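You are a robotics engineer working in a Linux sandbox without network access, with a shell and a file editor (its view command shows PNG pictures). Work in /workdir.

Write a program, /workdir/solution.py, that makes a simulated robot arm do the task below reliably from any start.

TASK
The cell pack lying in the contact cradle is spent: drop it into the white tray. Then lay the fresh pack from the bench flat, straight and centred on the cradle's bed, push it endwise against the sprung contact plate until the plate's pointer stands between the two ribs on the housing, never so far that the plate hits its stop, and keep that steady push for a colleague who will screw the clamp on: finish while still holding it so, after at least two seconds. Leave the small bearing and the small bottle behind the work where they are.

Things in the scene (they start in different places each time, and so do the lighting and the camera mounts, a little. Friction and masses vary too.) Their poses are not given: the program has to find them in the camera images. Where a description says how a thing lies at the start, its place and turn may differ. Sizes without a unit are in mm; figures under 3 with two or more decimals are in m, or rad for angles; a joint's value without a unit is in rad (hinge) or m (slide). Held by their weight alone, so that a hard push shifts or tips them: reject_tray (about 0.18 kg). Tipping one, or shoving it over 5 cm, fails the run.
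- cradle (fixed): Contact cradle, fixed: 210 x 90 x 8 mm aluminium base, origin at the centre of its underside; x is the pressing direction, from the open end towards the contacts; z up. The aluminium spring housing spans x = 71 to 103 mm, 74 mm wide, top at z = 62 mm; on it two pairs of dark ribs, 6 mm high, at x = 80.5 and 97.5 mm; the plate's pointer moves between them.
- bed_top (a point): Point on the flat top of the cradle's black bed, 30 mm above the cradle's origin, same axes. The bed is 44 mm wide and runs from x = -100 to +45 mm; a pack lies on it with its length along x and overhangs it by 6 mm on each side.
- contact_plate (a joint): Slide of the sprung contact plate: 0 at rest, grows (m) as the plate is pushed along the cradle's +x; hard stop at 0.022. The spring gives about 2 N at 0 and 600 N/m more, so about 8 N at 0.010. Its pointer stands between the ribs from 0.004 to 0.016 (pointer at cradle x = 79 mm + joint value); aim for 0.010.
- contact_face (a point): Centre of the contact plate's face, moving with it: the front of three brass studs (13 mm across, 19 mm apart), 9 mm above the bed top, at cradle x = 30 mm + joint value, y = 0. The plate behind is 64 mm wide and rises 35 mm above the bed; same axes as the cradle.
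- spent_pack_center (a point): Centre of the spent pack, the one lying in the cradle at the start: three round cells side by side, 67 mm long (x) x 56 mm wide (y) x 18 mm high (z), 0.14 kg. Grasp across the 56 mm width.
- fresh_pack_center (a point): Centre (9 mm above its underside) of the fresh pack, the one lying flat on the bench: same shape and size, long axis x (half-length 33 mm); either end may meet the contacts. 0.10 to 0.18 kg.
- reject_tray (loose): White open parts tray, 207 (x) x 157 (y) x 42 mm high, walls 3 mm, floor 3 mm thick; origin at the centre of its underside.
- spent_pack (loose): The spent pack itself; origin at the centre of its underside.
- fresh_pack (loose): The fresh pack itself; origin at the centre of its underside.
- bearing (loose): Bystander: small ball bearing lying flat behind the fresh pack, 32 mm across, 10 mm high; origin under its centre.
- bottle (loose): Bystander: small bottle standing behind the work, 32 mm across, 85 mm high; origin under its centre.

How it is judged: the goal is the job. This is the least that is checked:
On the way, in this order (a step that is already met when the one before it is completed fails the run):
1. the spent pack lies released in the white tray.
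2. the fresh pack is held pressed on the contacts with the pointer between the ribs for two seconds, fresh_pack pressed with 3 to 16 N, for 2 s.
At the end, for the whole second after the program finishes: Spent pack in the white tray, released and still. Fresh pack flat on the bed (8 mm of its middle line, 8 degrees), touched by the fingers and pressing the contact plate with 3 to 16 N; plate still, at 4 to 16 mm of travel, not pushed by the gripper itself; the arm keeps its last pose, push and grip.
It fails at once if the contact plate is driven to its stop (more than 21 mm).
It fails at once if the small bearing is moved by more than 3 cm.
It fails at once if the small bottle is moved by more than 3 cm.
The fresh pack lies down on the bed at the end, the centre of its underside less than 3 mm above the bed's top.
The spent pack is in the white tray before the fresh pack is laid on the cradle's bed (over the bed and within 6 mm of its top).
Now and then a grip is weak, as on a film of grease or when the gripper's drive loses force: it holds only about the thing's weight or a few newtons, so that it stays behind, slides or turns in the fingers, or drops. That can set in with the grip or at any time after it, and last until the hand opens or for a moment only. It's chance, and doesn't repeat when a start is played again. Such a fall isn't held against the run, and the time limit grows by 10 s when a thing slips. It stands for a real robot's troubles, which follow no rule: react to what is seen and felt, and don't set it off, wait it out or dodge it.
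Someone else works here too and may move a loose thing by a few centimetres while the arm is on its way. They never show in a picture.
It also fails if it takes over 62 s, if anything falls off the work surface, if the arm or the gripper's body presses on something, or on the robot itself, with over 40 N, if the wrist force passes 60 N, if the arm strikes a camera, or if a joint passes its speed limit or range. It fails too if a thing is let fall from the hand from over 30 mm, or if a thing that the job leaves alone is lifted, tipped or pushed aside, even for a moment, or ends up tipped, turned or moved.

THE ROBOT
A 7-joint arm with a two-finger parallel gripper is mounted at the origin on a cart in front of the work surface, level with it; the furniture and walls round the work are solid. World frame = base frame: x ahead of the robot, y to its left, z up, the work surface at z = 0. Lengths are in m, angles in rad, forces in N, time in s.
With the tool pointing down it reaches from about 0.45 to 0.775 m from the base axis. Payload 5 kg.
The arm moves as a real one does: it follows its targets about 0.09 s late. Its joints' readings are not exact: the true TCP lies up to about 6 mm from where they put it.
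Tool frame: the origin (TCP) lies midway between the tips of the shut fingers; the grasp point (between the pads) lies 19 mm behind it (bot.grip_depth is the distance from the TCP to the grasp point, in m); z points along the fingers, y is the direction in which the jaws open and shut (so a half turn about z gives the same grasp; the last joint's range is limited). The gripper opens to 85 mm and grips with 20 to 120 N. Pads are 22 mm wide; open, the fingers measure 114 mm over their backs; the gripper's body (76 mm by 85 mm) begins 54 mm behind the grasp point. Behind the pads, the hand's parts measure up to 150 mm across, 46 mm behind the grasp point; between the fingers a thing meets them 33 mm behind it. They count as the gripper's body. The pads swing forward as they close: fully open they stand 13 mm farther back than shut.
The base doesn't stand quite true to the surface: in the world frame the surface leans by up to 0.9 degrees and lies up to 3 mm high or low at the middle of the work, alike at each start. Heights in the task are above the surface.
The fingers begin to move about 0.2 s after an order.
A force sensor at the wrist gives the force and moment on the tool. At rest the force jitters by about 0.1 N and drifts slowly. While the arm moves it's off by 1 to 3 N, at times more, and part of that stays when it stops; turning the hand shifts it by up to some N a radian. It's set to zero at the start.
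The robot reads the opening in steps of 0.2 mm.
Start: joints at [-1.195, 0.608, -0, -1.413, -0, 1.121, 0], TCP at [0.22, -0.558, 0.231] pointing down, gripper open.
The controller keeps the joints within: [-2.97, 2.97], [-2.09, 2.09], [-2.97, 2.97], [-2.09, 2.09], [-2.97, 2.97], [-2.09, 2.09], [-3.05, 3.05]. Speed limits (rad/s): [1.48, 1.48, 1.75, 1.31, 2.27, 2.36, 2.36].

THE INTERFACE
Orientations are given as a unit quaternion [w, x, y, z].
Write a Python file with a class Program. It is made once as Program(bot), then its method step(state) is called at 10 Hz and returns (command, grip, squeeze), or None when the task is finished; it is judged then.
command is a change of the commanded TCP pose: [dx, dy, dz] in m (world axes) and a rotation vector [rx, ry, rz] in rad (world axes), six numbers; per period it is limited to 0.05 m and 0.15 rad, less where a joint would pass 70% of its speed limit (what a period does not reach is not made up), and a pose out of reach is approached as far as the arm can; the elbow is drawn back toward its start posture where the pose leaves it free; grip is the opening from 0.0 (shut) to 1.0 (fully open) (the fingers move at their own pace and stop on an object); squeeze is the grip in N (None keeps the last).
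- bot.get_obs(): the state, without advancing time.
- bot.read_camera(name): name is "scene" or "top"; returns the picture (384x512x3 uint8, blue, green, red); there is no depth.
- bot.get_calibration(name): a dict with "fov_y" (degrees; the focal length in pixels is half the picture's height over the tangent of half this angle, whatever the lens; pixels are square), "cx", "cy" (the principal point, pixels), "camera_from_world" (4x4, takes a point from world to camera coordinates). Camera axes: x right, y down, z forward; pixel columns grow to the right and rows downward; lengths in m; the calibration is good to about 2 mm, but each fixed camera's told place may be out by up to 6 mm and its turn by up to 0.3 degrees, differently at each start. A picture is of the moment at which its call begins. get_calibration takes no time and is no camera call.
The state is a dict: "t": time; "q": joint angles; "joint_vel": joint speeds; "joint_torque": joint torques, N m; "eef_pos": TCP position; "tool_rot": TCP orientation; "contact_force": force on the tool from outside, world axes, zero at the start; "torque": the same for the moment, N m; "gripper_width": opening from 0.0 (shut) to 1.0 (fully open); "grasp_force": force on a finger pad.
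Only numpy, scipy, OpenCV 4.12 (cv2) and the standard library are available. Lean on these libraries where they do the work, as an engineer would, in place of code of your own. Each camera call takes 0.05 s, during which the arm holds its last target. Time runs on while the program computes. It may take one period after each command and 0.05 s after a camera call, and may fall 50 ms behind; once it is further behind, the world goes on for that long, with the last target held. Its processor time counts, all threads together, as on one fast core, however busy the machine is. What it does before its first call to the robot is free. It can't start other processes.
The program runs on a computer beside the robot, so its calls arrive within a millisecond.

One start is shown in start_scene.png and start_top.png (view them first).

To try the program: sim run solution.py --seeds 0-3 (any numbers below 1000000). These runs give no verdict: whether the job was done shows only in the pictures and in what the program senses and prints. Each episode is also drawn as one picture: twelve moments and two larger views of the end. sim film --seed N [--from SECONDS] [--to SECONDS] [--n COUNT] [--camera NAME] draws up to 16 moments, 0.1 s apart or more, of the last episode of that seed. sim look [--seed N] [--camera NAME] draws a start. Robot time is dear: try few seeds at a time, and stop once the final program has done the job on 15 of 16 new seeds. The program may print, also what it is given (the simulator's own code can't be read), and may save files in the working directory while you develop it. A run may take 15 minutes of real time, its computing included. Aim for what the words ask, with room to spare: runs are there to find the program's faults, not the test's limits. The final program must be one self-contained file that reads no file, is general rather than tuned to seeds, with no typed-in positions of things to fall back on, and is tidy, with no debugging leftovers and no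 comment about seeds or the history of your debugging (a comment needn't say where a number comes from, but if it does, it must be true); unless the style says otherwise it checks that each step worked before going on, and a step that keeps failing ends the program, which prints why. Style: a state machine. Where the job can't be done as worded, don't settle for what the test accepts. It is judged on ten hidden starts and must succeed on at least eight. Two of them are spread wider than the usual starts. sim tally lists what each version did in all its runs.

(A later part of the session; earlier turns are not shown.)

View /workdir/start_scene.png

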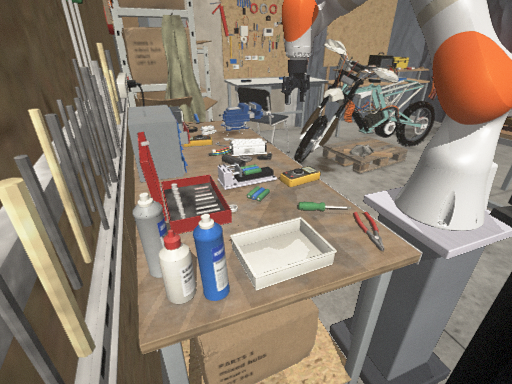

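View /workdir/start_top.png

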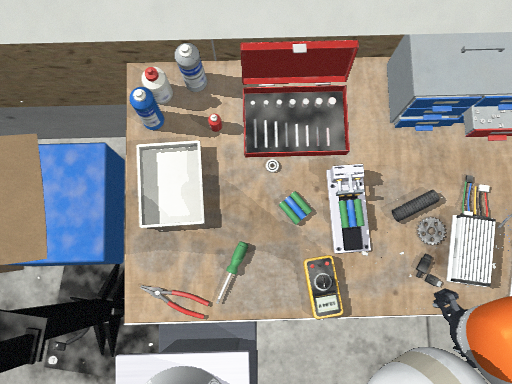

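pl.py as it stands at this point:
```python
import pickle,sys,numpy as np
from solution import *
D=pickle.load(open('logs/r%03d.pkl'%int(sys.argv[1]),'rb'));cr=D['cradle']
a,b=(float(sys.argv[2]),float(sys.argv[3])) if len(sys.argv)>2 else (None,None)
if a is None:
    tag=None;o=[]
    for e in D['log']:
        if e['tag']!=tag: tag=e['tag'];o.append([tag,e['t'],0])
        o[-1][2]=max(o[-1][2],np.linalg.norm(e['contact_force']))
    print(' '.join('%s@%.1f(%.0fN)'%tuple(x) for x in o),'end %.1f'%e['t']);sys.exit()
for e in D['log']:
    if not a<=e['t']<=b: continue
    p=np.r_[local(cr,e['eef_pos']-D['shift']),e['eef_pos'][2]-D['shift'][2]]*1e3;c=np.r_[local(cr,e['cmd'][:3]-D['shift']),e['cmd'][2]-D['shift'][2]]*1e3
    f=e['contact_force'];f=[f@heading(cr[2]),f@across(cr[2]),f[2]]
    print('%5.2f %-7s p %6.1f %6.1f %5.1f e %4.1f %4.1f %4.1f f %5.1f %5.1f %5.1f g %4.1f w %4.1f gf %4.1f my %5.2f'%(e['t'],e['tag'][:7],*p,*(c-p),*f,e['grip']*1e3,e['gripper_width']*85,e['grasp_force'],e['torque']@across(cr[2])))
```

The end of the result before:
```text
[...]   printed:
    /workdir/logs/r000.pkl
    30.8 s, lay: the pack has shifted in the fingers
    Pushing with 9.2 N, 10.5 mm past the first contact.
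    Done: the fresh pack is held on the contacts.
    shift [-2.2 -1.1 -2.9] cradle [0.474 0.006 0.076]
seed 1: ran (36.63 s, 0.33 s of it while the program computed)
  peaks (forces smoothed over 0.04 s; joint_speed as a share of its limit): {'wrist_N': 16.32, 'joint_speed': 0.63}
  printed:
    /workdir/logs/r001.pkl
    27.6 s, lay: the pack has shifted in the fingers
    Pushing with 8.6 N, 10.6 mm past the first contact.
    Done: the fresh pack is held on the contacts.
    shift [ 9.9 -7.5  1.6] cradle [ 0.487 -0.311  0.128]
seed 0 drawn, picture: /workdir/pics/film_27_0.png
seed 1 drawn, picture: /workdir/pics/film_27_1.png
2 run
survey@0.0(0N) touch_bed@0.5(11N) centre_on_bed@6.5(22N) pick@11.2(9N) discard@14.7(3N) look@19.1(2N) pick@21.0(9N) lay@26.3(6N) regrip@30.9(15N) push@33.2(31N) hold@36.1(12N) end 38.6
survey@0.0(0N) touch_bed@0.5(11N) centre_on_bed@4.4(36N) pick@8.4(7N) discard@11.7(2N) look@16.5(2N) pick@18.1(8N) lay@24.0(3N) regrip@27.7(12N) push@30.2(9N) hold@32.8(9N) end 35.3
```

```bash
cd /workdir; python3 pl.py 0 23.5 36.3; echo; python3 pl.py 1 3.5 8.5;echo; python3 pl.py 1 21.5 23.6; python3 pl.py 1 26.8 27.8
```

View /workdir/pics/film_27_0.png

```text
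23.51 pick    p   14.0 -139.3  10.9 e -0.0  0.0 -1.2 f   0.3   0.2   0.1 g 72.0 w 72.0 gf  0.0 my -0.01
23.61 pick    p   14.0 -139.3   9.4 e  0.0  0.0 -1.2 f   0.5  -0.4  -0.3 g 72.0 w 72.0 gf  0.0 my -0.03
23.71 pick    p   14.0 -139.3   7.9 e  0.0 -0.0 -1.2 f  -0.1  -0.4   0.0 g 72.0 w 72.0 gf  0.0 my -0.01
23.81 pick    p   14.0 -139.3   6.4 e  0.0 -0.0 -1.2 f   0.5  -0.1  -0.1 g 72.0 w 72.0 gf  0.0 my -0.01
23.91 pick    p   14.0 -139.3   4.9 e  0.0 -0.0 -1.2 f   0.6  -0.4  -0.1 g 72.0 w 72.0 gf  0.0 my  0.00
24.01 pick    p   14.0 -139.3   3.4 e  0.0 -0.0 -1.2 f  -0.0  -0.2  -0.1 g 72.0 w 72.0 gf  0.0 my  0.01
24.11 pick    p   14.0 -139.3   1.9 e  0.0 -0.0 -1.2 f   0.7   0.1   0.0 g 72.0 w 72.0 gf  0.0 my -0.01
24.21 pick    p   14.0 -139.3   0.4 e  0.0 -0.0 -1.2 f   0.5  -0.2  -0.0 g 72.0 w 72.0 gf  0.0 my -0.02
24.31 pick    p   14.0 -139.3  -1.1 e  0.0  0.0 -1.2 f   0.3  -0.6   0.0 g 72.0 w 72.0 gf  0.0 my  0.01
24.41 pick    p   14.0 -139.3  -2.6 e  0.0 -0.0 -1.2 f   0.2  -0.2   0.4 g 72.0 w 72.0 gf  0.0 my -0.01
24.51 pick    p   14.0 -139.3  -3.8 e  0.0 -0.0 -0.5 f  -0.0  -0.4   0.1 g 72.0 w 72.0 gf  0.0 my -0.01
24.61 pick    p   14.0 -139.3  -4.3 e  0.0 -0.0 -0.4 f   0.6   0.3   0.3 g 72.0 w 72.0 gf  0.0 my  0.00
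24.71 pick    p   14.0 -139.3  -4.8 e  0.0 -0.0 -0.4 f  -0.0  -0.0   0.1 g 72.0 w 72.0 gf  0.0 my -0.01
24.81 pick    p   14.0 -139.3  -5.3 e -0.0  0.0 -0.4 f  -2.0   0.9   8.8 g 72.0 w 72.0 gf  4.4 my  0.05
24.91 pick    p   14.0 -139.3  -5.1 e  0.0 -0.0  0.9 f  -0.3   0.3  -0.3 g 72.0 w 72.0 gf  0.0 my -0.01
25.01 pick    p   14.0 -139.3  -3.5 e  0.0 -0.0  1.8 f  -0.0  -0.4  -0.1 g 72.0 w 72.0 gf  0.0 my -0.01
25.11 pick    p   14.0 -139.3  -1.1 e  0.0 -0.0  1.9 f   0.4  -0.1  -0.7 g 72.0 w 72.0 gf  0.0 my -0.01
25.21 pick    p   14.0 -139.4   0.6 e -0.1  0.0  0.2 f   0.4   0.0   0.3 g  0.0 w 72.0 gf  0.0 my -0.02
25.31 pick    p   14.0 -139.3   0.8 e -0.0  0.0  0.0 f   0.3  -0.2   0.0 g  0.0 w 72.0 gf  0.0 my  0.00
25.41 pick    p   14.0 -139.3   0.8 e -0.0 -0.0 -0.0 f   0.5   0.1   0.0 g  0.0 w 59.2 gf  0.4 my  0.07
25.51 pick    p   14.0 -139.3   0.9 e -0.0  0.0 -0.1 f  -1.3   0.3   7.7 g  0.0 w 54.3 gf 19.6 my  0.39
25.61 pick    p   14.0 -139.3   0.9 e -0.0  0.0 -0.1 f  -1.2   0.4   7.4 g  0.0 w 54.3 gf 19.6 my  0.37
25.71 pick    p   13.9 -139.3   3.0 e  0.1 -0.0  4.7 f  -0.4   0.0  -2.4 g  0.0 w 53.3 gf 52.6 my -0.00
25.81 pick    p   13.7 -139.2  12.6 e  0.3 -0.1 12.6 f  -0.0  -0.3  -3.2 g  0.0 w 53.3 gf 52.6 my  0.01
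25.91 pick    p   13.9 -139.3  30.9 e  0.1 -0.0 17.0 f   0.7   0.0  -1.9 g  0.0 w 53.3 gf 52.6 my -0.02
26.01 pick    p   14.1 -139.4  53.1 e -0.1  0.0 17.5 f  -0.3  -0.4  -1.3 g  0.0 w 53.3 gf 52.6 my -0.02
26.11 pick    p   14.2 -139.4  74.1 e -0.2  0.1 13.9 f   1.0  -0.9  -0.1 g  0.0 w 53.3 gf 52.7 my -0.02
26.21 pick    p   14.3 -139.5  88.7 e -0.3  0.1  6.3 f   0.2  -0.7  -0.6 g  0.0 w 53.3 gf 52.7 my -0.02
26.31 lay     p   14.1 -139.1  94.4 e -0.3  0.7  0.6 f   0.5  -0.6  -0.9 g  0.0 w 53.3 gf 52.7 my -0.02
26.41 lay     p   13.7 -137.8  95.0 e -0.4  1.7  0.0 f   0.4  -0.8  -1.6 g  0.0 w 53.3 gf 52.7 my  0.01
26.51 lay     p   12.9 -135.1  94.9 e -0.6  2.8  0.1 f   0.5  -0.1  -1.4 g  0.0 w 53.3 gf 52.7 my -0.01
26.61 lay     p   12.0 -131.0  94.9 e -0.8  3.8  0.1 f   0.3  -0.2  -0.9 g  0.0 w 53.3 gf 52.7 my -0.00
26.71 lay     p   10.8 -125.7  94.9 e -1.0  4.6  0.1 f   0.2  -0.2  -1.8 g  0.0 w 53.3 gf 52.7 my -0.03
26.81 lay     p    9.4 -119.3  94.9 e -1.2  5.4  0.1 f  -0.5  -0.5  -1.9 g  0.0 w 53.3 gf 52.7 my -0.02
26.91 lay     p    7.8 -112.0  94.9 e -1.3  6.0  0.1 f   0.1   0.8  -1.9 g  0.0 w 53.3 gf 52.7 my  0.00
27.01 lay     p    5.9 -103.9  94.9 e -1.4  6.5  0.1 f  -0.3  -0.9  -1.2 g  0.0 w 53.3 gf 52.6 my  0.01
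27.11 lay     p    4.0  -95.3  94.9 e -1.5  6.9  0.1 f   1.0   0.4  -1.8 g  0.0 w 53.3 gf 52.6 my  0.01
27.21 lay     p    1.9  -86.3  94.9 e -1.6  7.1  0.1 f  -0.9  -0.2  -1.4 g  0.0 w 53.3 gf 52.6 my  0.02
27.31 lay     p   -0.2  -76.9  94.9 e -1.6  7.2  0.1 f   0.2   0.1  -2.5 g  0.0 w 53.3 gf 52.6 my -0.00
27.41 lay     p   -2.3  -67.5  94.9 e -1.6  7.3  0.1 f  -0.7  -0.2  -1.3 g  0.0 w 53.3 gf 52.6 my  0.02
27.51 lay     p   -4.4  -58.0  94.9 e -1.6  7.2  0.1 f   0.4   0.7  -0.4 g  0.0 w 53.3 gf 52.6 my  0.03
27.61 lay     p   -6.5  -48.8  94.9 e -1.5  6.9  0.1 f  -0.4   0.1  -1.0 g  0.0 w 53.3 gf 52.6 my  0.02
27.71 lay     p   -8.5  -39.9  94.9 e -1.5  6.6  0.1 f  -1.2   0.3  -0.9 g  0.0 w 53.3 gf 52.6 my  0.02
27.81 lay     p  -10.4  -31.6  95.0 e -1.4  6.1  0.0 f  -0.2   0.4  -0.9 g  0.0 w 53.3 gf 52.6 my  0.03
27.91 lay     p  -12.1  -23.8  95.0 e -1.2  5.5  0.0 f  -0.0  -1.1  -1.5 g  0.0 w 53.3 gf 52.6 my  0.02
28.01 lay     p  -13.7  -16.9  95.0 e -1.1  4.8  0.0 f  -0.7   0.1  -1.6 g  0.0 w 53.3 gf 52.6 my  0.00
28.11 lay     p  -15.0  -11.1  95.0 e -0.9  4.0  0.0 f  -1.2  -0.1  -1.7 g  0.0 w 53.3 gf 52.6 my  0.05
28.21 lay     p  -16.1   -6.3  95.0 e -0.7  3.0  0.0 f  -1.5   0.7  -1.3 g  0.0 w 53.3 gf 52.6 my  0.04
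28.31 lay     p  -16.9   -2.8  95.0 e -0.4  2.0  0.0 f  -1.3  -0.0  -1.5 g  0.0 w 53.3 gf 52.6 my  0.04
28.41 lay     p  -17.4   -0.8  95.0 e -0.1  0.8  0.0 f  -1.2  -0.3  -1.2 g  0.0 w 53.3 gf 52.6 my  0.03
28.51 lay     p  -17.5   -0.1  95.0 e  0.0  0.1  0.0 f  -1.1  -0.4  -1.4 g  0.0 w 53.3 gf 52.6 my  0.03
28.61 lay     p  -17.5   -0.0  95.0 e  0.0  0.0  0.0 f  -1.0  -0.4  -1.7 g  0.0 w 53.3 gf 52.6 my  0.01
28.71 lay     p  -17.5    0.0  94.2 e -0.0 -0.0 -1.7 f  -0.8  -0.1  -1.3 g  0.0 w 53.3 gf 52.6 my  0.02
28.81 lay     p  -17.4    0.0  90.6 e -0.1 -0.0 -4.6 f  -1.1  -0.1  -0.7 g  0.0 w 53.3 gf 52.6 my  0.03
28.91 lay     p  -17.4   -0.0  83.5 e -0.1  0.0 -6.8 f  -1.1  -0.3  -0.7 g  0.0 w 53.3 gf 52.6 my  0.03
29.01 lay     p  -17.4   -0.0  74.1 e -0.1  0.0 -8.0 f  -0.5  -0.1  -0.5 g  0.0 w 53.3 gf 52.6 my  0.04
29.11 lay     p  -17.5    0.0  63.6 e -0.0 -0.0 -8.1 f  -1.1  -0.2  -1.0 g  0.0 w 53.3 gf 52.6 my  0.04
29.21 lay     p  -17.5    0.0  53.5 e  0.0 -0.0 -7.2 f  -1.3  -1.0  -1.7 g  0.0 w 53.3 gf 52.6 my  0.04
29.31 lay     p  -17.6    0.0  44.9 e  0.1 -0.0 -5.2 f  -1.7  -0.3  -1.1 g  0.0 w 53.3 gf 52.6 my  0.02
29.41 lay     p  -17.6    0.0  39.5 e  0.1 -0.0 -2.2 f  -1.3  -0.7  -1.6 g  0.0 w 53.3 gf 52.6 my  0.06
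29.51 lay     p  -17.6    0.0  37.4 e  0.1 -0.0 -0.2 f  -1.3   0.0  -1.9 g  0.0 w 53.3 gf 52.6 my  0.03
29.61 lay     p  -17.6    0.0  37.2 e  0.1 -0.0  0.0 f  -1.0  -0.1  -1.7 g  0.0 w 53.3 gf 52.6 my  0.05
29.71 lay     p  -17.5    0.0  36.9 e  0.0 -0.0 -0.7 f  -0.9  -0.2  -1.4 g  0.0 w 53.3 gf 52.6 my  0.03
29.81 lay     p  -17.5   -0.0  36.0 e  0.0  0.0 -0.7 f  -1.1   0.5  -1.2 g  0.0 w 53.3 gf 52.6 my  0.04
29.91 lay     p  -17.5   -0.0  35.0 e  0.0  0.0 -0.7 f  -1.0   0.2  -1.8 g  0.0 w 53.3 gf 52.6 my  0.04
30.01 lay     p  -17.5    0.0  34.0 e  0.0 -0.0 -0.7 f  -0.9  -0.1  -1.4 g  0.0 w 53.3 gf 52.6 my  0.01
30.11 lay     p  -17.5    0.0  33.0 e  0.0 -0.0 -0.7 f  -1.2  -0.6  -1.4 g  0.0 w 53.3 gf 52.6 my  0.04
30.21 lay     p  -17.5    0.0  32.1 e  0.0 -0.0 -0.4 f  -1.1  -0.4  -1.4 g  0.0 w 53.3 gf 52.6 my  0.02
30.31 lay     p  -17.5    0.0  31.6 e  0.0 -0.0 -0.4 f  -0.8  -0.2  -1.2 g  0.0 w 53.3 gf 52.6 my  0.01
30.41 lay     p  -17.5    0.0  31.1 e  0.0 -0.0 -0.4 f  -0.7  -0.3  -1.4 g  0.0 w 53.3 gf 52.6 my  0.03
30.51 lay     p  -17.5    0.0  30.6 e  0.0 -0.0 -0.4 f  -1.0  -0.3  -1.6 g  0.0 w 53.3 gf 52.6 my  0.02
30.61 lay     p  -17.5    0.0  30.1 e  0.0 -0.0 -0.4 f  -0.8  -0.4  -1.3 g  0.0 w 53.3 gf 52.6 my  0.02
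30.71 lay     p  -17.5    0.0  29.6 e  0.0 -0.0 -0.4 f  -1.8   0.0   5.5 g  0.0 w 53.3 gf 53.3 my  0.22
30.81 lay     p  -17.6   -0.0  29.8 e  0.1  0.0  0.9 f  -1.2  -0.1  -1.2 g  0.0 w 53.3 gf 52.6 my  0.02
30.91 regrip  p  -17.5   -0.0  30.5 e  0.0  0.0  0.1 f  -1.3  -0.4  -0.8 g 66.0 w 53.3 gf 52.7 my  0.04
31.01 regrip  p  -17.5   -0.0  30.7 e  0.0  0.0  0.0 f  -1.0  -0.4  -1.2 g 66.0 w 53.3 gf 52.7 my  0.02
31.11 regrip  p  -17.5   -0.0  30.7 e  0.0  0.0  0.0 f  -1.1  -0.4   0.3 g 66.0 w 65.3 gf  0.0 my  0.04
31.21 regrip  p  -17.5    0.0  30.7 e  0.0 -0.0  0.0 f  -1.3  -0.3   0.3 g 66.0 w 65.9 gf  0.0 my  0.03
31.31 regrip  p  -17.5    0.0  30.7 e  0.0 -0.0 -0.0 f  -0.8  -0.3   0.3 g 66.0 w 65.9 gf  0.0 my  0.03
31.41 regrip  p  -17.5    0.0  30.4 e -0.0 -0.0 -0.7 f  -1.0  -0.2   0.5 g 66.0 w 65.9 gf  0.0 my  0.02
31.51 regrip  p  -17.5    0.0  29.5 e -0.0 -0.0 -0.8 f  -1.3  -0.0   0.4 g 66.0 w 65.9 gf  0.0 my  0.05
31.61 regrip  p  -17.5   -0.0  28.5 e -0.0  0.0 -0.8 f  -1.1  -0.1   0.3 g 66.0 w 65.9 gf  0.0 my  0.04
31.71 regrip  p  -17.5    0.0  27.6 e  0.0 -0.0 -0.4 f  -1.2  -0.2  -0.1 g 66.0 w 65.9 gf  0.0 my  0.04
31.81 regrip  p  -17.5    0.0  27.3 e  0.0 -0.0 -0.0 f  -1.2   0.0   0.4 g  0.0 w 65.9 gf  0.0 my  0.04
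31.91 regrip  p  -17.5    0.0  27.2 e  0.0 -0.0 -0.0 f  -0.8  -0.5  -0.1 g  0.0 w 65.9 gf  0.0 my  0.02
32.01 regrip  p  -17.5   -0.0  27.2 e -0.0  0.0 -0.0 f  -3.6  -1.8  14.3 g  0.0 w 54.3 gf 19.1 my  0.68
32.11 regrip  p  -17.5   -0.0  27.3 e -0.0  0.0 -0.1 f  -2.6  -0.8   8.4 g  0.0 w 54.3 gf 19.5 my  0.38
32.21 regrip  p  -17.5   -0.0  27.3 e -0.0  0.0 -0.1 f  -2.6  -0.9   8.6 g  0.0 w 54.3 gf 19.5 my  0.38
32.31 regrip  p  -17.5   -0.1  27.7 e  0.0  0.1  0.5 f  -1.4  -1.4   2.1 g  0.0 w 53.3 gf 51.9 my  0.22
32.41 regrip  p  -17.5   -0.0  28.4 e  0.0  0.0  0.8 f  -1.0   0.4  -1.2 g  0.0 w 53.3 gf 52.6 my  0.04
32.51 regrip  p  -17.5    0.0  29.1 e  0.0 -0.0  0.1 f  -1.0  -0.0  -1.5 g  0.0 w 53.3 gf 52.6 my  0.04
32.61 regrip  p  -17.5    0.1  29.2 e  0.0 -0.1  0.0 f  -1.1  -0.4  -1.5 g  0.0 w 53.3 gf 52.6 my  0.05
32.71 regrip  p  -17.5   -0.0  29.0 e  0.0  0.0 -0.3 f  -1.1  -0.1  -1.6 g  0.0 w 53.3 gf 52.6 my  0.04
32.81 regrip  p  -17.5    0.0  28.6 e  0.0 -0.0 -0.4 f  -1.2  -0.1  -1.3 g  0.0 w 53.3 gf 52.6 my  0.05
32.91 regrip  p  -17.5   -0.0  28.1 e  0.0  0.0 -0.4 f  -1.5  -0.2  -1.4 g  0.0 w 53.3 gf 52.6 my  0.06
33.01 regrip  p  -17.5   -0.0  27.6 e  0.0  0.0 -0.4 f  -4.2  -0.2  12.4 g  0.0 w 53.3 gf 53.9 my  0.55
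33.11 regrip  p  -17.6    0.0  27.9 e  0.1 -0.0  0.9 f  -1.4  -0.1  -1.4 g  0.0 w 53.3 gf 52.6 my  0.04
33.21 push    p  -17.5    0.0  28.5 e -0.0 -0.0 -0.3 f  -0.9   0.0  -1.0 g  0.0 w 53.3 gf 52.6 my  0.02
33.31 push    p  -17.5    0.0  28.2 e  0.0 -0.0 -0.0 f  -0.9   0.0  -1.4 g  0.0 w 53.3 gf 52.6 my  0.01
33.41 push    p  -17.5    0.0  28.2 e  0.0 -0.0  0.0 f  -0.7  -0.2  -1.4 g  0.0 w 53.3 gf 52.6 my  0.03
33.51 push    p  -17.5   -0.0  28.2 e  0.0  0.0  0.0 f  -1.0   0.1  -1.1 g  0.0 w 54.5 gf 16.3 my  0.02
33.61 push    p  -17.2   -0.0  28.2 e  0.7  0.0  0.0 f  -1.2  -0.2  -0.3 g  0.0 w 54.7 gf  9.7 my  0.10
33.71 push    p  -16.3    0.0  28.2 e  0.8 -0.0  0.0 f  -1.2  -0.2  -0.3 g  0.0 w 54.7 gf  9.5 my  0.09
33.81 push    p  -15.3    0.0  28.2 e  0.8 -0.0  0.0 f  -1.2  -0.2   0.2 g  0.0 w 54.7 gf  9.5 my  0.14
33.91 push    p  -14.3   -0.0  28.2 e  0.8  0.0  0.0 f  -1.4  -0.7   0.4 g  0.0 w 54.7 gf  9.5 my  0.14
34.01 push    p  -13.3    0.0  28.2 e  0.8 -0.0  0.0 f  -7.3  -1.1  30.5 g  0.0 w 53.7 gf 44.0 my  1.27
34.11 push    p  -12.4    0.0  28.5 e  0.9 -0.0  0.1 f  -5.0   0.2  10.4 g  0.0 w 53.3 gf 50.4 my  0.80
34.21 push    p  -11.3    0.0  28.6 e  0.8 -0.0  0.0 f  -2.4  -0.2   2.1 g  0.0 w 53.3 gf 51.9 my  0.28
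34.31 push    p  -10.3    0.0  28.6 e  0.8 -0.0  0.0 f  -1.9  -0.1   0.6 g  0.0 w 53.3 gf 52.2 my  0.19
34.41 push    p   -9.3    0.0  28.6 e  0.8 -0.0  0.0 f  -1.7  -0.3   1.2 g  0.0 w 53.3 gf 52.2 my  0.20
34.51 push    p   -8.3    0.0  28.7 e  0.8 -0.0 -0.0 f  -2.1  -0.5   2.0 g  0.0 w 53.3 gf 52.3 my  0.26
34.61 push    p   -7.4    0.0  28.6 e  0.9 -0.0 -0.0 f  -5.3  -0.1   3.7 g  0.0 w 53.3 gf 52.5 my  0.83
34.71 push    p   -6.6   -0.1  28.6 e  1.1  0.1  0.0 f  -5.8  -0.7   5.5 g  0.0 w 53.3 gf 52.6 my  0.96
34.81 push    p   -5.7   -0.0  28.6 e  1.2  0.0  0.1 f  -5.9  -0.7   5.3 g  0.0 w 53.3 gf 52.6 my  1.09
34.91 push    p   -4.7   -0.0  28.7 e  1.2  0.0  0.1 f  -6.7  -0.8   4.9 g  0.0 w 53.3 gf 52.6 my  1.17
35.01 push    p   -3.8   -0.0  28.7 e  1.3  0.0  0.1 f  -7.0  -0.7   4.2 g  0.0 w 53.3 gf 52.6 my  1.29
35.11 push    p   -2.9   -0.0  28.7 e  1.4  0.0  0.1 f  -7.3  -0.6   4.5 g  0.0 w 53.3 gf 52.6 my  1.39
35.21 push    p   -1.9   -0.0  28.7 e  1.4  0.0  0.1 f  -8.5  -0.6   4.8 g  0.0 w 53.3 gf 52.6 my  1.51
35.31 push    p   -1.0   -0.0  28.7 e  1.5  0.0  0.1 f  -9.7  -0.6   5.5 g  0.0 w 53.3 gf 52.6 my  1.66
35.41 push    p   -0.1   -0.1  28.7 e  1.6  0.1  0.1 f  -9.7  -0.8   4.9 g  0.0 w 53.3 gf 52.6 my  1.75
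35.51 push    p    0.9   -0.1  28.7 e  1.6  0.1  0.2 f -10.0  -1.0   4.7 g  0.0 w 53.3 gf 52.6 my  1.86
35.61 push    p    1.8   -0.1  28.7 e  1.7  0.1  0.2 f -10.8  -1.1   4.7 g  0.0 w 53.3 gf 52.6 my  1.95
35.71 push    p    2.5   -0.1  28.7 e  1.0  0.1  0.2 f -10.9  -0.9   4.7 g  0.0 w 53.3 gf 52.6 my  2.04
35.81 push    p    2.5   -0.1  28.7 e  1.0  0.1  0.2 f -10.8  -0.6   5.2 g  0.0 w 53.3 gf 52.6 my  2.04
35.91 push    p    2.6   -0.0  28.8 e  0.9  0.0  0.2 f -10.8  -0.8   4.5 g  0.0 w 53.3 gf 52.6 my  1.97
36.01 push    p    2.6   -0.0  28.8 e  0.9  0.0  0.2 f -10.8  -0.4   4.8 g  0.0 w 53.3 gf 52.6 my  1.99
36.11 hold    p    2.6   -0.0  28.8 e  0.9  0.0  0.2 f -10.8  -0.5   4.8 g  0.0 w 53.3 gf 52.6 my  1.96
36.21 hold    p    2.6   -0.0  28.8 e  0.9  0.0  0.2 f -10.8  -0.7   4.8 g  0.0 w 53.3 gf 52.6 my  1.98

 3.52 touch_b p -102.5    8.7  33.3 e  0.0 -0.0 -0.4 f   0.4   1.0   0.2 g  0.0 w  0.0 gf  0.0 my -0.00
 3.62 touch_b p -102.5    8.7  32.8 e -0.0  0.0 -0.4 f   0.7   0.9  -0.2 g  0.0 w  0.0 gf  0.0 my -0.01
 3.73 touch_b p -102.5    8.7  32.3 e -0.0 -0.0 -0.4 f   0.7   1.1  -0.3 g  0.0 w  0.0 gf  0.0 my -0.01
 3.83 touch_b p -102.5    8.7  31.8 e -0.0  0.0 -0.4 f   0.5   1.2  -0.6 g  0.0 w  0.0 gf  0.0 my  0.01
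 3.92 touch_b p -102.5    8.7  31.3 e -0.0 -0.0 -0.4 f   0.4   0.9  -0.0 g  0.0 w  0.0 gf  0.0 my -0.00
 4.03 touch_b p -102.5    8.7  30.8 e  0.0 -0.0 -0.4 f  -0.3   1.0  -0.1 g  0.0 w  0.0 gf  0.0 my  0.01
 4.12 touch_b p -102.5    8.7  30.3 e  0.0 -0.0 -0.4 f   0.2   0.9  -0.3 g  0.0 w  0.0 gf  0.0 my  0.01
 4.22 touch_b p -102.5    8.7  29.9 e -0.0  0.0 -0.4 f  -1.3   2.4  11.1 g  0.0 w -0.0 gf  5.8 my  0.33
 4.33 touch_b p -102.5    8.7  30.1 e  0.0 -0.0  0.9 f   0.2   1.0  -0.6 g  0.0 w -0.0 gf  0.0 my  0.00
 4.42 centre_ p -102.5    8.7  30.9 e -0.0  0.0  0.1 f   0.2   0.6   0.0 g 78.0 w  0.0 gf  0.0 my  0.01
 4.53 centre_ p -102.5    8.7  31.0 e -0.0  0.0  0.0 f   0.4   1.0  -0.3 g 78.0 w  0.0 gf  0.0 my  0.00
 4.62 centre_ p -102.5    8.7  31.0 e -0.0  0.0 -0.0 f   0.2   0.8  -0.2 g 78.0 w 13.3 gf  0.0 my  0.00
 4.72 centre_ p -102.5    8.7  31.0 e -0.0  0.0 -0.0 f   0.2   0.8  -0.2 g 78.0 w 28.2 gf  0.0 my  0.01
 4.83 centre_ p -102.5    8.7  31.0 e  0.0  0.0 -0.0 f   0.2   1.0  -0.3 g 78.0 w 43.1 gf  0.0 my  0.02
 4.92 centre_ p -102.5    8.7  31.0 e  0.0  0.0 -0.0 f   0.1   0.9  -0.3 g 78.0 w 57.7 gf  0.0 my  0.00
 5.03 centre_ p -102.5    8.7  31.0 e  0.0 -0.0 -0.0 f   0.0   0.9  -0.2 g 78.0 w 72.0 gf  0.0 my  0.01
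 5.12 centre_ p -102.5    8.7  31.0 e -0.0  0.0 -0.0 f   0.2   0.8  -0.2 g 78.0 w 77.9 gf  0.0 my  0.00
 5.22 centre_ p -102.5    8.7  30.6 e -0.0  0.0 -0.9 f   0.3   1.0   0.1 g 78.0 w 77.9 gf  0.0 my  0.00
 5.33 centre_ p -102.5    8.7  28.7 e -0.0  0.0 -2.4 f   0.0   0.9   0.7 g 78.0 w 77.9 gf  0.0 my  0.01
 5.42 centre_ p -102.5    8.7  25.3 e -0.0  0.0 -3.3 f   0.3   0.6  -0.1 g 78.0 w 77.9 gf  0.0 my -0.00
 5.53 centre_ p -102.5    8.7  21.0 e -0.0  0.0 -3.3 f   0.8   0.7   0.4 g 78.0 w 77.9 gf  0.0 my -0.01
 5.62 centre_ p -102.5    8.7  17.0 e  0.0 -0.0 -2.6 f  -0.0   1.1  -0.0 g 78.0 w 77.9 gf  0.0 my  0.00
 5.72 centre_ p -102.5    8.7  14.2 e  0.0 -0.0 -1.2 f   0.3   0.9  -0.2 g 78.0 w 77.9 gf  0.0 my -0.01
 5.83 centre_ p -102.5    8.7  13.1 e  0.0 -0.0 -0.1 f   0.4   0.3   0.1 g 78.0 w 77.9 gf  0.0 my  0.01
 5.92 centre_ p -102.5    8.7  13.0 e  0.0 -0.0  0.0 f   0.2   0.7  -0.0 g 78.0 w 77.9 gf  0.0 my -0.02
 6.03 centre_ p -102.5    8.7  13.0 e  0.0 -0.0  0.0 f   0.1   0.7  -0.2 g 78.0 w 77.9 gf  0.0 my -0.01
 6.12 centre_ p -102.5    8.7  13.0 e  0.0  0.0  0.0 f   0.4   0.7   0.1 g 78.0 w 77.9 gf  0.0 my -0.01
 6.22 centre_ p -102.5    8.7  13.0 e  0.0  0.0 -0.0 f   0.5   0.8   0.2 g 76.0 w 77.9 gf  0.0 my -0.01
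 6.33 centre_ p -102.5    8.7  13.0 e -0.0  0.0 -0.0 f   0.4   0.7   0.2 g 74.0 w 77.9 gf  0.0 my  0.00
 6.42 centre_ p -102.5    8.7  13.0 e  0.0  0.0 -0.0 f   0.5   0.8   0.3 g 72.0 w 75.9 gf  0.0 my -0.01
 6.53 centre_ p -102.5    8.7  13.0 e -0.0 -0.0 -0.0 f   0.4   0.4   0.1 g 70.0 w 74.1 gf  0.0 my -0.02
 6.62 centre_ p -102.5    8.7  13.0 e  0.0 -0.0  0.0 f   0.3   1.1   0.4 g 68.0 w 72.0 gf  0.0 my -0.01
 6.72 centre_ p -102.5    8.7  13.0 e  0.0  0.0  0.0 f   0.3   0.6   0.4 g 66.0 w 70.0 gf  0.0 my -0.00
 6.83 centre_ p -102.5    8.7  13.0 e  0.0 -0.0  0.0 f   0.2   0.8   0.5 g 64.0 w 67.9 gf  0.0 my -0.01
 6.92 centre_ p -102.5    8.7  13.0 e  0.0  0.0 -0.0 f   0.3   0.9   0.2 g 62.0 w 65.9 gf  0.0 my -0.02
 7.03 centre_ p -102.5    8.7  13.0 e  0.0 -0.0  0.0 f   0.0   0.9   0.3 g 60.0 w 64.1 gf  0.0 my -0.01
 7.12 centre_ p -102.5    8.7  13.0 e -0.0 -0.0 -0.0 f   0.3   0.8   0.4 g 58.0 w 62.0 gf  0.0 my -0.00
 7.22 centre_ p -102.5    8.2  13.1 e -0.0  0.5 -0.1 f  -1.0  -3.4   3.4 g 56.0 w 60.0 gf  2.1 my  0.29
 7.33 centre_ p -102.5    5.9  13.1 e -0.0 -5.2 -0.1 f   0.2   2.2   0.1 g 40.0 w 57.9 gf  0.0 my -0.01
 7.42 centre_ p -102.5    1.3  13.0 e  0.0 -0.5 -0.0 f  -0.1  -0.2  -0.1 g 40.0 w 55.9 gf  0.0 my -0.01
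 7.53 centre_ p -102.4    0.4  13.1 e -0.1  0.3 -0.1 f  -6.9 -26.2  23.5 g 40.0 w 43.3 gf 22.2 my  1.92
 7.62 centre_ p -102.4   -0.0  13.2 e -0.1 -0.2 -0.2 f  -1.3   2.1  10.7 g 40.0 w 43.3 gf 23.0 my  0.33
 7.72 centre_ p -102.4   -0.1  13.2 e -0.1 -0.1 -0.2 f  -1.3   6.3  14.7 g 72.0 w 43.3 gf 23.5 my  0.30
 7.83 centre_ p -102.4   -0.1  13.2 e -0.1 -0.1 -0.2 f  -1.3   6.7  15.1 g 72.0 w 43.3 gf 23.5 my  0.34
 7.92 centre_ p -102.5   -0.2  13.0 e -0.0 -0.0 -0.0 f   0.3   0.7  -0.0 g 72.0 w 56.3 gf  0.0 my  0.02
 8.03 centre_ p -102.5   -0.2  13.0 e -0.0  0.0 -0.0 f   0.3   1.0   0.1 g 72.0 w 70.6 gf  0.0 my -0.01
 8.12 centre_ p -102.7    0.0  16.9 e  0.2 -0.2  8.5 f   1.0   0.9  -1.7 g 72.0 w 72.0 gf  0.0 my  0.01
 8.22 centre_ p -102.6   -0.0  31.7 e  0.2 -0.2 16.9 f   0.0   1.2  -1.8 g 72.0 w 72.0 gf  0.0 my -0.02
 8.32 centre_ p -102.3   -0.4  50.6 e -0.1  0.2 10.4 f   0.2   1.3   1.3 g 72.0 w 72.0 gf  0.0 my -0.00
 8.43 pick    p  -99.0   -0.5  60.0 e  7.1  0.6  1.0 f  -1.2   0.4   1.6 g 72.0 w 72.0 gf  0.0 my  0.08

21.58 pick    p   15.1  134.0  -4.8 e  0.0 -0.0 -0.4 f   0.3   0.2   0.2 g 72.0 w 72.0 gf  0.0 my -0.02
21.68 pick    p   15.1  134.0  -5.3 e  0.0  0.0 -0.4 f   0.2   0.2   0.5 g 72.0 w 72.0 gf  0.0 my  0.02
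21.78 pick    p   15.1  134.0  -5.8 e  0.0 -0.0 -0.4 f   0.2   0.3   0.0 g 72.0 w 72.0 gf  0.0 my -0.01
21.88 pick    p   15.1  134.0  -6.3 e  0.0 -0.0 -0.4 f   0.2   0.3   0.3 g 72.0 w 72.0 gf  0.0 my -0.01
21.98 pick    p   15.1  134.0  -6.8 e  0.0  0.0 -0.4 f  -0.2   0.2   0.0 g 72.0 w 72.0 gf  0.0 my  0.00
22.08 pick    p   15.1  134.0  -7.3 e  0.0 -0.0 -0.4 f   0.1   0.3  -0.0 g 72.0 w 72.0 gf  0.0 my -0.00
22.18 pick    p   15.1  134.0  -7.8 e  0.0 -0.0 -0.4 f   0.1   0.4   0.2 g 72.0 w 72.0 gf  0.0 my -0.02
22.28 pick    p   15.1  134.0  -8.3 e  0.0 -0.0 -0.4 f   0.1  -0.1   0.3 g 72.0 w 72.0 gf  0.0 my -0.00
22.38 pick    p   15.1  134.0  -8.8 e  0.0  0.0 -0.4 f  -0.0  -0.2   0.3 g 72.0 w 72.0 gf  0.0 my  0.01
22.48 pick    p   15.1  134.0  -9.3 e -0.0  0.0 -0.4 f  -0.5   0.8   6.0 g 72.0 w 72.0 gf  2.9 my -0.05
22.58 pick    p   15.1  134.1  -9.1 e  0.0 -0.0  0.9 f   0.1   0.2   0.0 g 72.0 w 72.0 gf  0.0 my -0.01
22.68 pick    p   15.1  134.1  -7.6 e  0.0 -0.0  1.8 f   0.2  -0.1   0.2 g 72.0 w 72.0 gf  0.0 my -0.01
22.78 pick    p   15.1  134.0  -5.2 e  0.0  0.0  1.9 f   0.2   0.1   0.4 g 72.0 w 72.0 gf  0.0 my -0.00
22.88 pick    p   15.1  134.0  -3.5 e -0.1  0.0  0.2 f   0.3   0.5   0.5 g  0.0 w 72.0 gf  0.0 my -0.02
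22.98 pick    p   15.1  134.0  -3.3 e -0.0  0.0 -0.0 f   0.2   0.3   0.3 g  0.0 w 72.0 gf  0.0 my -0.01
23.08 pick    p   15.0  134.0  -3.3 e  0.1  0.0 -0.0 f  -0.8   0.9   0.8 g  0.0 w 59.2 gf  0.3 my  0.15
23.18 pick    p   15.1  134.0  -3.2 e -0.0  0.0 -0.1 f  -1.5   1.1   7.4 g  0.0 w 54.3 gf 19.7 my  0.33
23.28 pick    p   15.1  134.0  -3.2 e -0.0  0.0 -0.1 f  -1.5   1.5   7.5 g  0.0 w 54.3 gf 19.7 my  0.30
23.38 pick    p   15.0  134.1  -1.0 e  0.1 -0.0  4.9 f   0.1   0.3  -2.6 g  0.0 w 53.3 gf 52.7 my  0.01
23.48 pick    p   14.8  134.2   9.0 e  0.3 -0.1 13.1 f  -0.2  -0.3  -3.6 g  0.0 w 53.3 gf 52.7 my  0.00
23.58 pick    p   15.0  134.1  28.1 e  0.1 -0.1 17.8 f  -0.9   0.2  -2.2 g  0.0 w 53.3 gf 52.7 my  0.01
26.88 lay     p  -17.6    0.1  37.2 e  0.1 -0.1  0.1 f   0.4   0.5  -1.4 g  0.0 w 53.1 gf 55.5 my  0.00
26.98 lay     p  -17.5    0.0  36.9 e  0.0 -0.0 -0.6 f   0.3   0.8  -1.2 g  0.0 w 53.1 gf 55.5 my -0.00
27.08 lay     p  -17.5    0.0  35.9 e  0.0 -0.0 -0.7 f   0.5   0.5  -1.4 g  0.0 w 53.1 gf 55.5 my -0.01
27.18 lay     p  -17.5    0.0  34.9 e  0.0 -0.0 -0.7 f   0.2   0.5  -1.6 g  0.0 w 53.1 gf 55.5 my  0.01
27.28 lay     p  -17.5    0.0  33.9 e  0.0 -0.0 -0.7 f   0.2   0.6  -1.7 g  0.0 w 53.1 gf 55.5 my -0.03
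27.38 lay     p  -17.5    0.0  32.9 e  0.0 -0.0 -0.7 f   0.6   1.1  -1.6 g  0.0 w 53.1 gf 55.5 my -0.01
27.48 lay     p  -17.5    0.0  32.2 e -0.0 -0.0 -0.4 f   0.9   1.6   2.8 g  0.0 w 53.1 gf 56.0 my -0.01
27.58 lay     p  -17.5    0.1  32.3 e  0.0 -0.1  0.9 f  -0.1   1.3  -0.3 g  0.0 w 53.1 gf 55.7 my  0.13
27.68 regrip  p  -17.5    0.0  33.1 e  0.0 -0.0  0.2 f   0.2   0.6  -1.1 g 66.0 w 53.1 gf 55.5 my  0.02
27.78 regrip  p  -17.5    0.0  33.2 e  0.0 -0.0  0.1 f   0.4   1.0  -1.4 g 66.0 w 53.1 gf 55.5 my -0.02
```

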